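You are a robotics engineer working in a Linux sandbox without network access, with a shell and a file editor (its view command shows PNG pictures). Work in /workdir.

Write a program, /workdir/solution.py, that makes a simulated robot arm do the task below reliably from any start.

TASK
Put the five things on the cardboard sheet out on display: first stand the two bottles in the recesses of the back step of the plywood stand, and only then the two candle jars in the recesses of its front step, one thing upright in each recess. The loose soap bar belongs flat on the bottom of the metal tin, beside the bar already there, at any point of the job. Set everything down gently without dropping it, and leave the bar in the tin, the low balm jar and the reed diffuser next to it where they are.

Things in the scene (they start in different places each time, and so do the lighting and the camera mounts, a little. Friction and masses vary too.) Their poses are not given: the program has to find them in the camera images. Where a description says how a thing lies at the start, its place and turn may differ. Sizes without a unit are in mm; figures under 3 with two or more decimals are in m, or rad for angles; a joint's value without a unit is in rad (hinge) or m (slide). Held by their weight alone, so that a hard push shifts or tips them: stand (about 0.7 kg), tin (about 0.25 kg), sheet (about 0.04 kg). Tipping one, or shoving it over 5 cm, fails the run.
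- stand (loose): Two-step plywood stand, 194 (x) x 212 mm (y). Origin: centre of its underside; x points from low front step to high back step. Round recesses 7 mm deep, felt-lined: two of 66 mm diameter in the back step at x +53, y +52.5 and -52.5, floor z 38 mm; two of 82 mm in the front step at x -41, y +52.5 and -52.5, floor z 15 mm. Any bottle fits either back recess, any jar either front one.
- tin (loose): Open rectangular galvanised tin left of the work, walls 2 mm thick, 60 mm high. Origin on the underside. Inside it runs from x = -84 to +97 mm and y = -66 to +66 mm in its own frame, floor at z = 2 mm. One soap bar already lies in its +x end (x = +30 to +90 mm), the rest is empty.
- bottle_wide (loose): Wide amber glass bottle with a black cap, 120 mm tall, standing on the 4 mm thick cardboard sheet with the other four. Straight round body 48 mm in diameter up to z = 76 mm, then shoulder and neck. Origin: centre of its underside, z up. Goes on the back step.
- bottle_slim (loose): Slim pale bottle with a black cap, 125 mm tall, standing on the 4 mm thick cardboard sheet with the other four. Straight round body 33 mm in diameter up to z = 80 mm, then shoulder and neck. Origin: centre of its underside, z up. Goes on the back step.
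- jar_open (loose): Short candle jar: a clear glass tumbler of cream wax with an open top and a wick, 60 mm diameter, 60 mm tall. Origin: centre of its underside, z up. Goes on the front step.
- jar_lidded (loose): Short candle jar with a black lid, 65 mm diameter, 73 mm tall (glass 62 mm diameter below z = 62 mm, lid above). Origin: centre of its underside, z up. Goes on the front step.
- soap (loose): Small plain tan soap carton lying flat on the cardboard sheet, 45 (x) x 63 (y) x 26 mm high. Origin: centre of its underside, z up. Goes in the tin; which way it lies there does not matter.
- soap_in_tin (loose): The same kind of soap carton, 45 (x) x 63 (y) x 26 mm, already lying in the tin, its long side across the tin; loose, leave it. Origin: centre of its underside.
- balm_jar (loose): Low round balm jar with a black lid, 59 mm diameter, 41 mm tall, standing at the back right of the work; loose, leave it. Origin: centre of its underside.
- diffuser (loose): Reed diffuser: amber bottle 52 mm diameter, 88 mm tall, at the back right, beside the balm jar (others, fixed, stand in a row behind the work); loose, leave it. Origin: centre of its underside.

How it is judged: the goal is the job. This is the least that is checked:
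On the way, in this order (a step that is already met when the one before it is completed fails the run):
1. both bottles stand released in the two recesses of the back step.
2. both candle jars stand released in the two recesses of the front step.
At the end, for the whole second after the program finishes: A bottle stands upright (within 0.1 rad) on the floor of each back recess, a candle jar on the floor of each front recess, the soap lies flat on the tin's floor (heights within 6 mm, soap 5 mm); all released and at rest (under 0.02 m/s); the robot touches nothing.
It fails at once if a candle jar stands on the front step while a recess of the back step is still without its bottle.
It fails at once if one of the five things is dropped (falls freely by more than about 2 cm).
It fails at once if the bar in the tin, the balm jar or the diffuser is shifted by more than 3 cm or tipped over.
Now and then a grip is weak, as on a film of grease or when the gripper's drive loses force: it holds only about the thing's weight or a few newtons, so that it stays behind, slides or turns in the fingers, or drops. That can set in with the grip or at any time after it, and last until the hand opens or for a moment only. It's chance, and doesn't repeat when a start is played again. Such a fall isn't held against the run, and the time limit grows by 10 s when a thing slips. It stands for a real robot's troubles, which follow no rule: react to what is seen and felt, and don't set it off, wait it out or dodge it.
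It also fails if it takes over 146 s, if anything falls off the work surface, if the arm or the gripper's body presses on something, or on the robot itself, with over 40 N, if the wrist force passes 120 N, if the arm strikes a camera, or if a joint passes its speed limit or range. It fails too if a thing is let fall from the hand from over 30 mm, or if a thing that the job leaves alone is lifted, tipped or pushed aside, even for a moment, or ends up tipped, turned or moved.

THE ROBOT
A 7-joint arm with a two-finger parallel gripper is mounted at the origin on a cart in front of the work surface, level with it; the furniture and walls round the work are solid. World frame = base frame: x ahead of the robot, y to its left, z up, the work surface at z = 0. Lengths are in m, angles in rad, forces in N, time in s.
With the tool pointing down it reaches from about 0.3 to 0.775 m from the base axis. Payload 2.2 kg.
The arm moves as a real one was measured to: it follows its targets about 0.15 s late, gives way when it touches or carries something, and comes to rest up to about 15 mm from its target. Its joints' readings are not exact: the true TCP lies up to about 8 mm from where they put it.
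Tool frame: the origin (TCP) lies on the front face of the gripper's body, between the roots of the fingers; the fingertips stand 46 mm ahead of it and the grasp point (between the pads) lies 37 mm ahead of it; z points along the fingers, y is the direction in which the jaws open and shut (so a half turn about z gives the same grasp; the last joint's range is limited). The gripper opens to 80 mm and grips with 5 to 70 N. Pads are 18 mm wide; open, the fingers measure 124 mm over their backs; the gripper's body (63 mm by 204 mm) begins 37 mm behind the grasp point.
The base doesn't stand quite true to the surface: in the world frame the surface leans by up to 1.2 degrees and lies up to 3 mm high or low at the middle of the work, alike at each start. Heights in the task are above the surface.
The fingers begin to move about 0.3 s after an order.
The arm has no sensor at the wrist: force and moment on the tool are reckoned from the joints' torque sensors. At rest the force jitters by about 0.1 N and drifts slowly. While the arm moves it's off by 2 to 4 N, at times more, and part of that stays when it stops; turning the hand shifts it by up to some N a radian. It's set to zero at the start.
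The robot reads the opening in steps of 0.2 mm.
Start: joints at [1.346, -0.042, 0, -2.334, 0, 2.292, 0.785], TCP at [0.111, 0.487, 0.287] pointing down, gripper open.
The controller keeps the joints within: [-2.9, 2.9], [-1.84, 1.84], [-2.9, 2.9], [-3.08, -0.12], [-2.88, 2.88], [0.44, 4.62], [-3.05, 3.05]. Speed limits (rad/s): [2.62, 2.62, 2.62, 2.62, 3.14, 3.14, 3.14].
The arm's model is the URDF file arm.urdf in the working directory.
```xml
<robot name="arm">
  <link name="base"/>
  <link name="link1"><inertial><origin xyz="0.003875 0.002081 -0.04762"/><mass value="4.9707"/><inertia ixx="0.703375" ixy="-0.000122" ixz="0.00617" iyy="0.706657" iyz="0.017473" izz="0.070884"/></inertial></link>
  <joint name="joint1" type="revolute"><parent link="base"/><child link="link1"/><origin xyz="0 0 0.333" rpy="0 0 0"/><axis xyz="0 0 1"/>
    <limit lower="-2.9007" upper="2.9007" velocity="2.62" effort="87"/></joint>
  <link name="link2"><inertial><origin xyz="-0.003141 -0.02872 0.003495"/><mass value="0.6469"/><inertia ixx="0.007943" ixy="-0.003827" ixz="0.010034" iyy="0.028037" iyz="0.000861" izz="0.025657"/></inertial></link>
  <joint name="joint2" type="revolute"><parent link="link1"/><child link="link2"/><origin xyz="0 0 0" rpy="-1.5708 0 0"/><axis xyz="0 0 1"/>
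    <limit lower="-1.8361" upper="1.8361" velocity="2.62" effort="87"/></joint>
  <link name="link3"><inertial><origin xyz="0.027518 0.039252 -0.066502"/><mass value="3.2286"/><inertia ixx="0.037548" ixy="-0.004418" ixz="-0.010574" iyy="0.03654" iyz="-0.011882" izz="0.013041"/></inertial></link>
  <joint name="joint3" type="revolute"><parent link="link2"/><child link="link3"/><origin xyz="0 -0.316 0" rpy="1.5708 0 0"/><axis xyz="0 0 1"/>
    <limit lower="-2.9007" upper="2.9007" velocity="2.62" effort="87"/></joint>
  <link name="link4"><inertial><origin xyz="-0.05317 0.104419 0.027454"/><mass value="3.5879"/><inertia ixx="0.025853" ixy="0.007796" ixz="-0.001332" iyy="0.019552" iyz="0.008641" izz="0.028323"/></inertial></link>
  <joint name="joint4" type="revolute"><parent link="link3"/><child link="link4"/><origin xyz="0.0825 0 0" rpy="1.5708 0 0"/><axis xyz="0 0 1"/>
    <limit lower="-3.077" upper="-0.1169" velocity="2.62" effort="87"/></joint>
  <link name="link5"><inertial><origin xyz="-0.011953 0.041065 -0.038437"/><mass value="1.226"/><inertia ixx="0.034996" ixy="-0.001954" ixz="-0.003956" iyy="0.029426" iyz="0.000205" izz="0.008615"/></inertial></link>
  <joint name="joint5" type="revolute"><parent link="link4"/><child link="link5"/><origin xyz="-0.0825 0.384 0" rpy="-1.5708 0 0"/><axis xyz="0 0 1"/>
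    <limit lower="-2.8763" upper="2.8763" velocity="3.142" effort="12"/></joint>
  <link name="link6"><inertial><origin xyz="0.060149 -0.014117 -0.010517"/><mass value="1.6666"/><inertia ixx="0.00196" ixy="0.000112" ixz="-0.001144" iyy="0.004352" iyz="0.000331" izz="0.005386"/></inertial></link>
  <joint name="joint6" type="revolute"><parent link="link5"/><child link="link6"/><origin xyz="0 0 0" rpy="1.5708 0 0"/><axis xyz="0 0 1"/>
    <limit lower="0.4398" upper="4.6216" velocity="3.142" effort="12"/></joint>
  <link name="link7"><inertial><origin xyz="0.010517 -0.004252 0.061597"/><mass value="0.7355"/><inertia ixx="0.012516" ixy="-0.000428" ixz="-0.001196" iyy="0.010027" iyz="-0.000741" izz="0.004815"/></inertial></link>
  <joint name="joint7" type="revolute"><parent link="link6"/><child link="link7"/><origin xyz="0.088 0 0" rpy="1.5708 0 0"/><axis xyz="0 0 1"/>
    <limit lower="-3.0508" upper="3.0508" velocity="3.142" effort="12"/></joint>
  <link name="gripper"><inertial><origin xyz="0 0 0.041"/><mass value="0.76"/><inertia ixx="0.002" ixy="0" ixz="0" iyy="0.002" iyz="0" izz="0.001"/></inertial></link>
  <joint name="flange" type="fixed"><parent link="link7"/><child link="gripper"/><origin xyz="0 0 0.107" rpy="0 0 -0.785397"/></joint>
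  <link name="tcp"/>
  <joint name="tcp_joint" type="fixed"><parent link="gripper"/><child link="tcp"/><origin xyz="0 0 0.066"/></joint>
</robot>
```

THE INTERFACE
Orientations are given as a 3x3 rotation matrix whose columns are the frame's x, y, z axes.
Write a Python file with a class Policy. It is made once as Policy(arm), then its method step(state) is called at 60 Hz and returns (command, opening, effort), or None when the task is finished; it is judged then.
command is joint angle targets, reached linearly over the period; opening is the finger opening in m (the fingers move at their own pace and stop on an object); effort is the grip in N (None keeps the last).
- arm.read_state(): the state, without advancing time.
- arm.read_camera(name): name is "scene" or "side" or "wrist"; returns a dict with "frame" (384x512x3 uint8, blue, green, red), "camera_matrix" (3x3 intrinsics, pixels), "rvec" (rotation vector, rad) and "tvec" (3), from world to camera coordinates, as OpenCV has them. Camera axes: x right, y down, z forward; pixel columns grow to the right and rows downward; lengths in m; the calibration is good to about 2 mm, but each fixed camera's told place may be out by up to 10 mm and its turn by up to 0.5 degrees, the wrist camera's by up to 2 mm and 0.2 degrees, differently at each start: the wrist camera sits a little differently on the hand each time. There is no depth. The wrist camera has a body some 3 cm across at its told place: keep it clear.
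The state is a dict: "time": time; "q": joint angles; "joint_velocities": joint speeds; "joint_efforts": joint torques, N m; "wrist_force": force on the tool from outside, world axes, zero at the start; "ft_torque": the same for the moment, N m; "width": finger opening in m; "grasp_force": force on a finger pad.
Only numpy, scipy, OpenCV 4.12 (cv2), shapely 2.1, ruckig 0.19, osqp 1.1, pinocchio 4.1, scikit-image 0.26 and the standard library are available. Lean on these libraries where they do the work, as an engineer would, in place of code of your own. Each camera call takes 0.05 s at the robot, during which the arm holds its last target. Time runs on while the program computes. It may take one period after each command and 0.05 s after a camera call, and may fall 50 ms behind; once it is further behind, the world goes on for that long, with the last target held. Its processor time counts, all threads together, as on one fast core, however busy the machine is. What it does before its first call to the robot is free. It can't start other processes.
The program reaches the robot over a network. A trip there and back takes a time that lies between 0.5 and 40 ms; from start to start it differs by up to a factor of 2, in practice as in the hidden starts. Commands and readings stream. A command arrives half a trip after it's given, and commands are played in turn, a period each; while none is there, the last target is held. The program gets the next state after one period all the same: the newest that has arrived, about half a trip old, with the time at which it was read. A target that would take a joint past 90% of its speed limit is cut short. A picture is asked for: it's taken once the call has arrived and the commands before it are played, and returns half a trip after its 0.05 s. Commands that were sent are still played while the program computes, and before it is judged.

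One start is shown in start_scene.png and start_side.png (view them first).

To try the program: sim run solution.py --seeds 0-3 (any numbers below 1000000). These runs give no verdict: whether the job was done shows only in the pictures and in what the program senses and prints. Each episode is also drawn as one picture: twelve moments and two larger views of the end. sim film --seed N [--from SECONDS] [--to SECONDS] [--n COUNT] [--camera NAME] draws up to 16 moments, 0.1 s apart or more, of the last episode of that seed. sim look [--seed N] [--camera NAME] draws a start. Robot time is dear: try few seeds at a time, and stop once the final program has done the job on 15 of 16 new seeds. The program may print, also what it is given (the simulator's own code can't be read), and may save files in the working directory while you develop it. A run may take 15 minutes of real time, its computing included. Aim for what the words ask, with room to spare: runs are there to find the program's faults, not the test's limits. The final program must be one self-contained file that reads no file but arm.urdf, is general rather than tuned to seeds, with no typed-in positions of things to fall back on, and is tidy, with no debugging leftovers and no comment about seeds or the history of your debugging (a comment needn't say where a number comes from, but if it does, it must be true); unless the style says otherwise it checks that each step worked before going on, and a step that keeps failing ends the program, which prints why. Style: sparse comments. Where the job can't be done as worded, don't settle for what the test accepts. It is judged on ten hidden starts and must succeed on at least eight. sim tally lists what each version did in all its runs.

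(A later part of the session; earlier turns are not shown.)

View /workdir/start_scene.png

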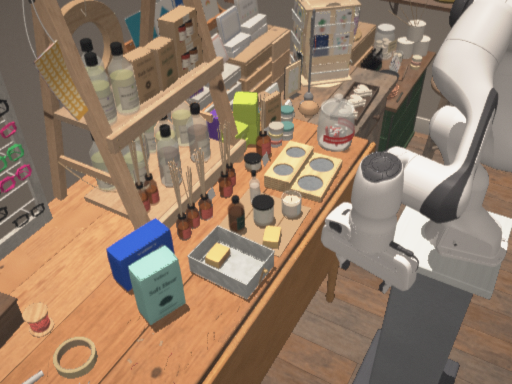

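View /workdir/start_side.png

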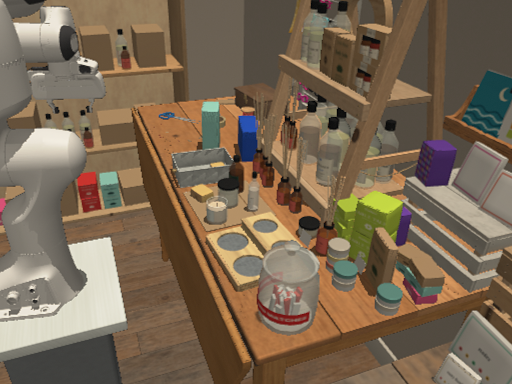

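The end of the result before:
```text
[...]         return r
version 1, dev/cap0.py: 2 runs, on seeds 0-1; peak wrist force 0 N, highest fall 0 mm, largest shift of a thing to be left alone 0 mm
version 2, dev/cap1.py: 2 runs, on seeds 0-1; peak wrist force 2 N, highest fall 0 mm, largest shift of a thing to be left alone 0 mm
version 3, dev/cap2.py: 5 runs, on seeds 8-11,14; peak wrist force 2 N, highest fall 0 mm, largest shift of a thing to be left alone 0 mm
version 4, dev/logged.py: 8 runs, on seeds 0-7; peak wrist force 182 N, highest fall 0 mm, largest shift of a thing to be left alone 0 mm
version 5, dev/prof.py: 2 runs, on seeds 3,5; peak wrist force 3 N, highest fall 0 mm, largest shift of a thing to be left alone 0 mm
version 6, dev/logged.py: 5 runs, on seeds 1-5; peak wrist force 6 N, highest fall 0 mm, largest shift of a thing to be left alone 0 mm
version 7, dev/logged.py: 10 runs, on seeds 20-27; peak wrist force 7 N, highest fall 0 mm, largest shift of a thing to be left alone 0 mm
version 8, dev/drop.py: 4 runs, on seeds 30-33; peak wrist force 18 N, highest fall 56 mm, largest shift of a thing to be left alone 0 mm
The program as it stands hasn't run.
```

```bash
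cd /workdir && sed -n 898,930p solution.py; ls pics | grep film | tail
```

View /workdir/pics/film_38_32.png

View /workdir/pics/film_38_33.png

```text
            raise Setback(f"no room to move the {thing.name}")
        if (yield from self.sight(thing, grip.pose)):
            in_hand = yield from self.pick(thing, grip.width)
            yield from self.carry(thing, goal, in_hand)
            yield from self.check(thing, goal)

    def run(self):
        tcp = self.tcp()
        self.pose = np.r_[tcp.translation, heading(tcp), 0]
        try:
            yield from self.survey()
            setbacks = Counter()
            for _ in range(MOST_ROUNDS):
                done = len(self.scene.filled)
                if done == len(THINGS):
                    self.say("everything is in its place")
                    return
                try:
                    yield from self.shelve_next()
                except Setback as setback:
                    self.say(setback)
                    yield from self.back_off()
                    setbacks[done] += 1
                    if setbacks[done] == MOST_TRIES:
                        raise
                    if setback.look_round:
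                        yield from self.survey()
            raise GiveUp("things do not stay where they are seen")
        except (GiveUp, Setback) as reason:
            self.say(f"giving up: {reason}")
film_38_31.png
film_38_32.png
film_38_33.png
film_4_0.png
film_4_1.png
film_8_10.png
film_8_11.png
film_8_8.png
film_8_9.png
film_9_14.png
```

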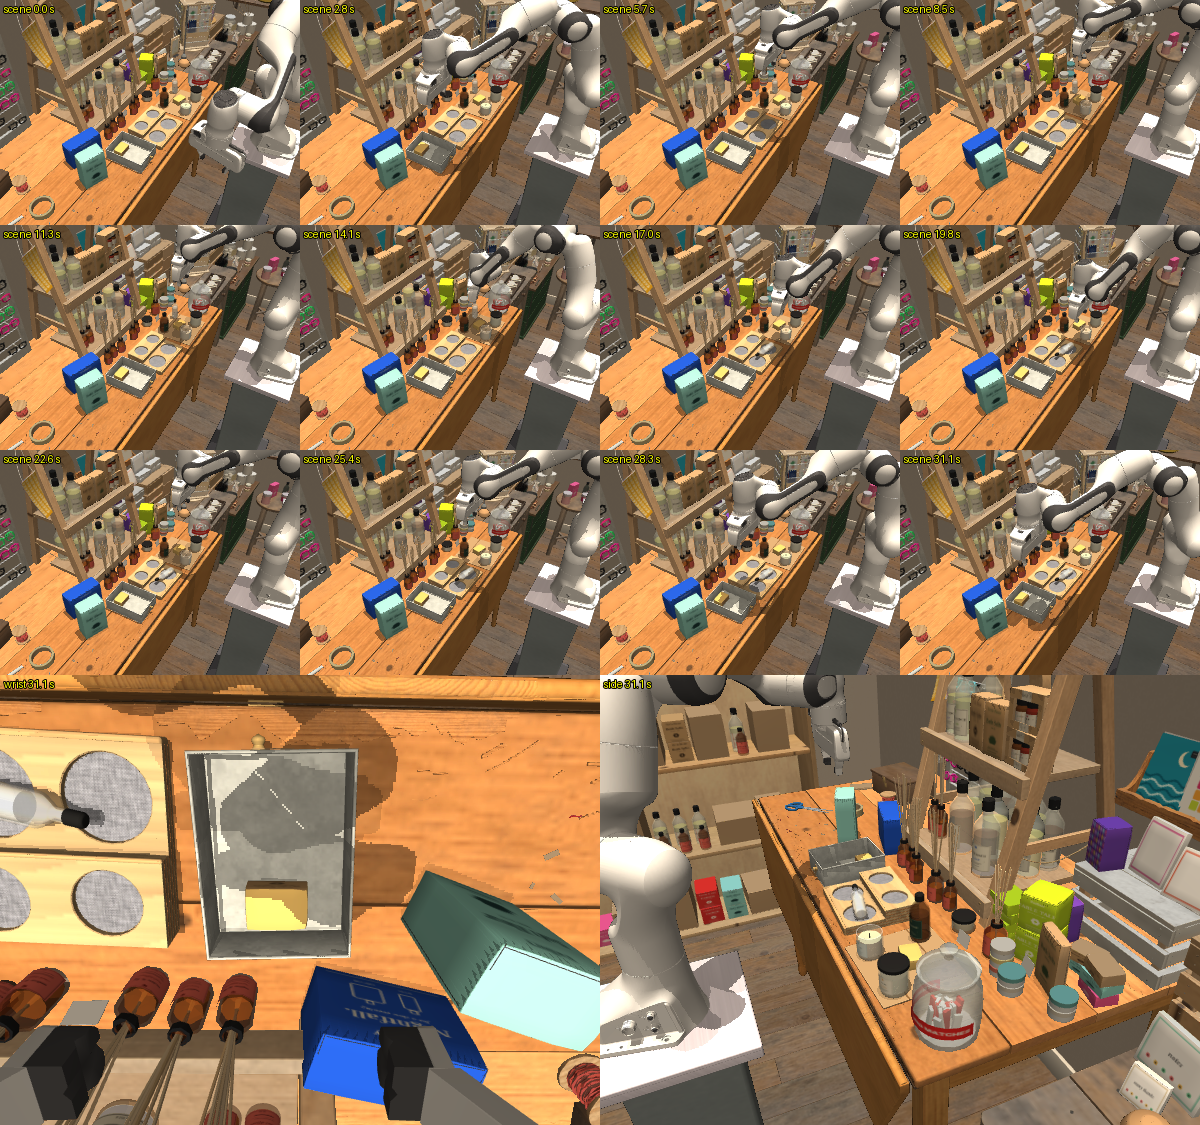

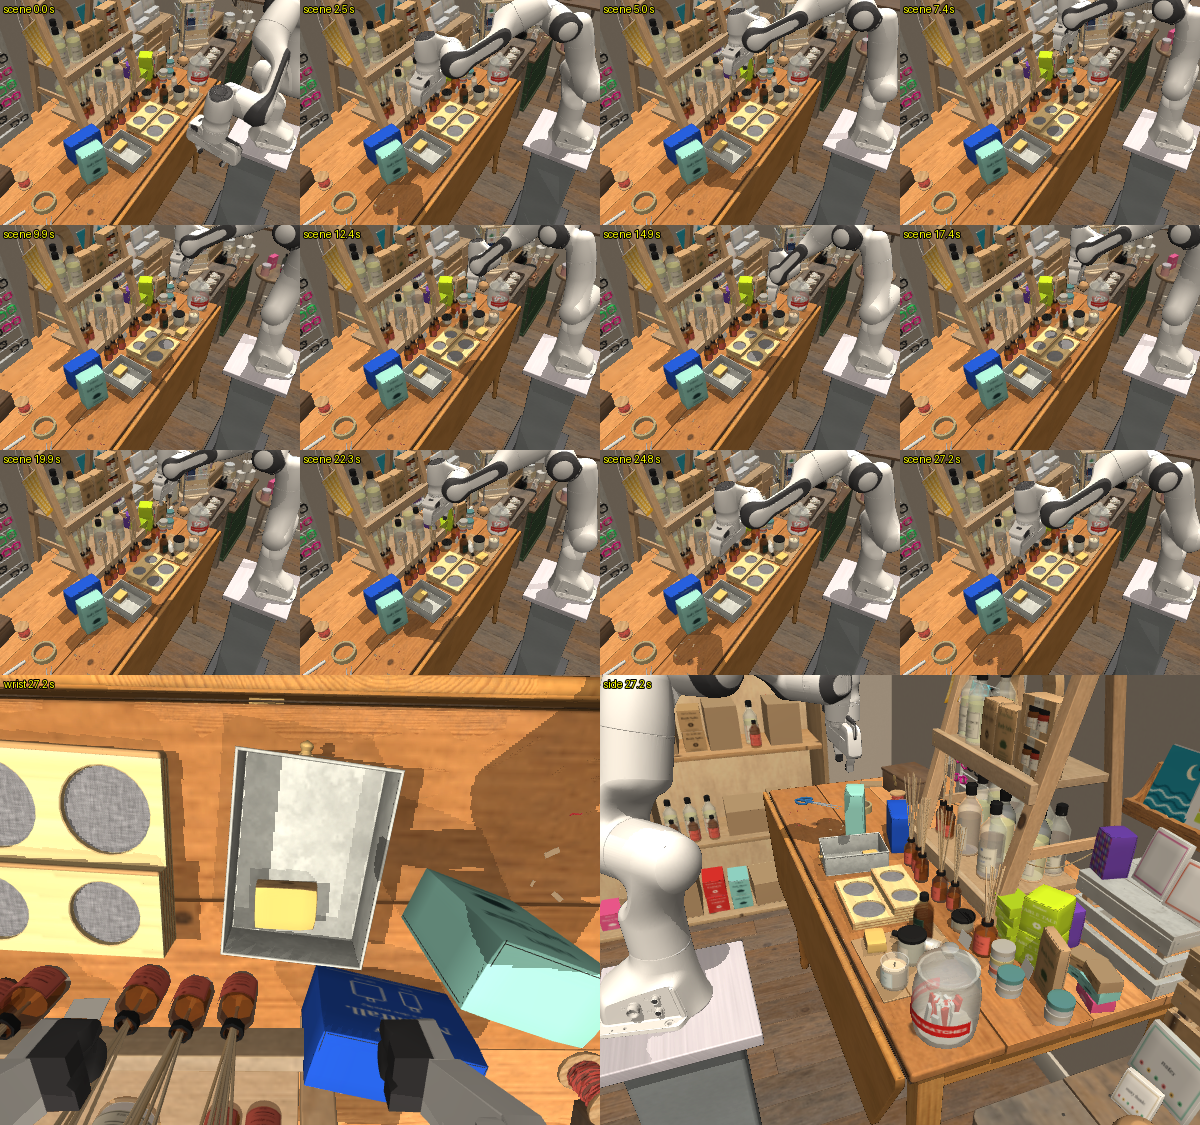

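```bash
cd /workdir && ls data | head -80; cat dev/t4.py; cat dev/shots.py; cat dev/t7.py
```

```text
c0_1799214080.890_1034.pkl
c0_1799214081.464_1033.pkl
c1_1799214204.156.pkl
c1_1799214204.947.pkl
c2_1799214586.167.pkl
c2_1799214586.566.pkl
c2_1799214587.962.pkl
c2_1799214588.331.pkl
c2_1799214618.755.pkl
r_15003_1736.pkl
r_15004_1737.pkl
r_15299_1915.pkl
r_15299_1916.pkl
r_15338_1951.pkl
r_15388_1966.pkl
r_15610_2076.pkl
r_15685_2097.pkl
r_16251_2289.pkl
r_16251_2293.pkl
r_16252_2287.pkl
r_16252_2291.pkl
r_16372_2323.pkl
r_16924_2496.pkl
r_16924_2497.pkl
r_16925_2494.pkl
r_16925_2495.pkl
r_17029_2541.pkl
r_17030_2544.pkl
r_17043_2558.pkl
r_17132_2568.pkl
r_17800_2758.pkl
r_17800_2761.pkl
r_18112_2876.pkl
r_18112_2877.pkl
r_18112_2882.pkl
r_18113_2881.pkl
import sys; sys.path.insert(0,'.')
from solution import *
import solution as S
import pickle,glob,time
np.set_printoptions(linewidth=200,suppress=True,precision=3)
for f in sys.argv[1:] or sorted(glob.glob('data/c2*'))+sorted(glob.glob('data/r_*')):
    sh,log=pickle.load(open(f,'rb')); V=[View(o,.08) for o in sh[:6] if o['st']['time']<10 and View(o,.08).centre[2]>.38]
    t=time.time(); sc=Scene(); sc.update(V); print(f,len(V),round(time.time()-t,2),[round(float(best_fit(m,[p],V,(.01,.01,.004,0,0,.1))[1]),2) for m,p in ((STAND,sc.stand),(TIN,sc.tin))],end=' ')
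    for th in THINGS:
        p=sc.poses[th]; s=refit(th,[p],V)[1]
        real=sc.plausible; sc.plausible=lambda t_,q: real(t_,q) and np.linalg.norm((q.translation-p.translation)[:2])>.03
        s2=sc.search(th,V,LEVELS)[1]; del sc.plausible
        print(f'| {th.name[:4]} {s:.2f} {s2:.2f} t{np.arccos(p.rotation[2,2]):.3f}',end=' ')
    print()
import sys,pickle,cv2,numpy as np
sh,log=pickle.load(open(sys.argv[1],'rb'))
a,b=(int(sys.argv[2]),int(sys.argv[3])) if len(sys.argv)>2 else (0,99)
ims=[]
for i,o in list(enumerate(sh))[a:b]:
    im=((o['frame']/255)**.75*255).astype('u1'); cv2.putText(im,f"{i} {o['st']['time']:.1f}",(5,20),0,.7,(0,255,0),2); ims.append(im)
while len(ims)%4: ims.append(ims[0]*0)
cv2.imwrite('/tmp/z.png',np.vstack([np.hstack(ims[i:i+4]) for i in range(0,len(ims),4)]))
import sys; sys.path.insert(0,'.')
from solution import *
import time
from multiprocessing import Pool
np.set_printoptions(linewidth=200,suppress=True,precision=3)
def trial(k):
    r=np.random.default_rng(k); U=r.uniform
    z=lambda x,y:.002+.012*(x-.5)-.012*y
    P=lambda x,y,h,a=0:placed([x,y,z(x,y)+h],a)
    sc=Scene(); swap=k%2
    while 1:
        ys,yd=(U(.195,.268),U(-.075,-.01)) if swap else (U(-.06,-.01),U(.205,.24))
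        if abs(ys-yd)>.235: break
    sc.stand=P(U(.495,.52),yd,0,U(-.12,.12)); sc.tin=P(U(.485,.54),U(.417,.46),0,U(-.17,.15))
    if swap: ys=min(ys,sc.tin.translation[1]-.182)
    sh=P(U(.495,.508),ys,.004,U(-.08,.08))
    for th,s in zip(THINGS,r.permutation([(0,0),(.062,.064),(.062,-.064),(-.062,.064),(-.062,-.064)])):
        sc.poses[th]=placed(sh.act(np.r_[s+U(-.004,.004,2),0]),U(-.35,.35))
    a=np.arctan2(*(sc.poses[SOAP].translation-sh.translation)[1::-1])+U(-.9,.9); out=[];tt=0
    for i in range(5):
        if SOAP not in sc.filled and i and k%5:
            new=placed([.009*np.cos(a),.009*np.sin(a),0])*sc.poses[SOAP]
            if not any(ar.intersects(solid(new,CARTON)[0]) for ar,_ in sc.obstacles(SOAP)): sc.poses[SOAP]=new
        t=time.time(); mv=plan_moves(sc)
        for _ in range(2):
            if any(a is SOAP and g.room<TIGHT for a,_,g,_ in mv) and (st:=plan_nudge(sc)):
                print(k,i,'nudge',st,round(time.time()-t,2)); sc.poses[SOAP]=placed(.9*(st[1]-st[0])[:3])*sc.poses[SOAP]; mv=plan_moves(sc)
        th,goal,g,p=mv[0]; ih=tool_frame(g.pose).actInv(sc.poses[th])
        rt=plan_carry(g.pose,p.pose,hand_parts(g.width,moved(ih,th.hull)),sc.obstacles(th)); tt+=time.time()-t
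        out.append((th.name,round(g.room*1000),round(p.room*1000),round((rt[0][2]-g.pose[2])*1000),g.pose.round(2).tolist(),g.width)); sc.poses[th]=sc.seat(goal); sc.filled[th]=goal
    return k,out,tt
if __name__=='__main__':
  with Pool(4) as p: R=p.map(trial,range(200))
  for th in THINGS:
    A=np.array([o[1:4] for k,out,t in R for o in out if o[0]==th.name]); print(th.name,*[np.percentile(A[:,i],[0,2,10,50,90]) for i in range(3)])
  print(np.bincount([[o[0] for o in out].index('soap') for k,out,t in R]),np.mean([t for *_,t in R]))
  for k,out,t in R:
    if min(min(o[1:3]) for o in out)<6: print(k,[(i,o) for i,o in enumerate(out) if min(o[1:3])<6])
```

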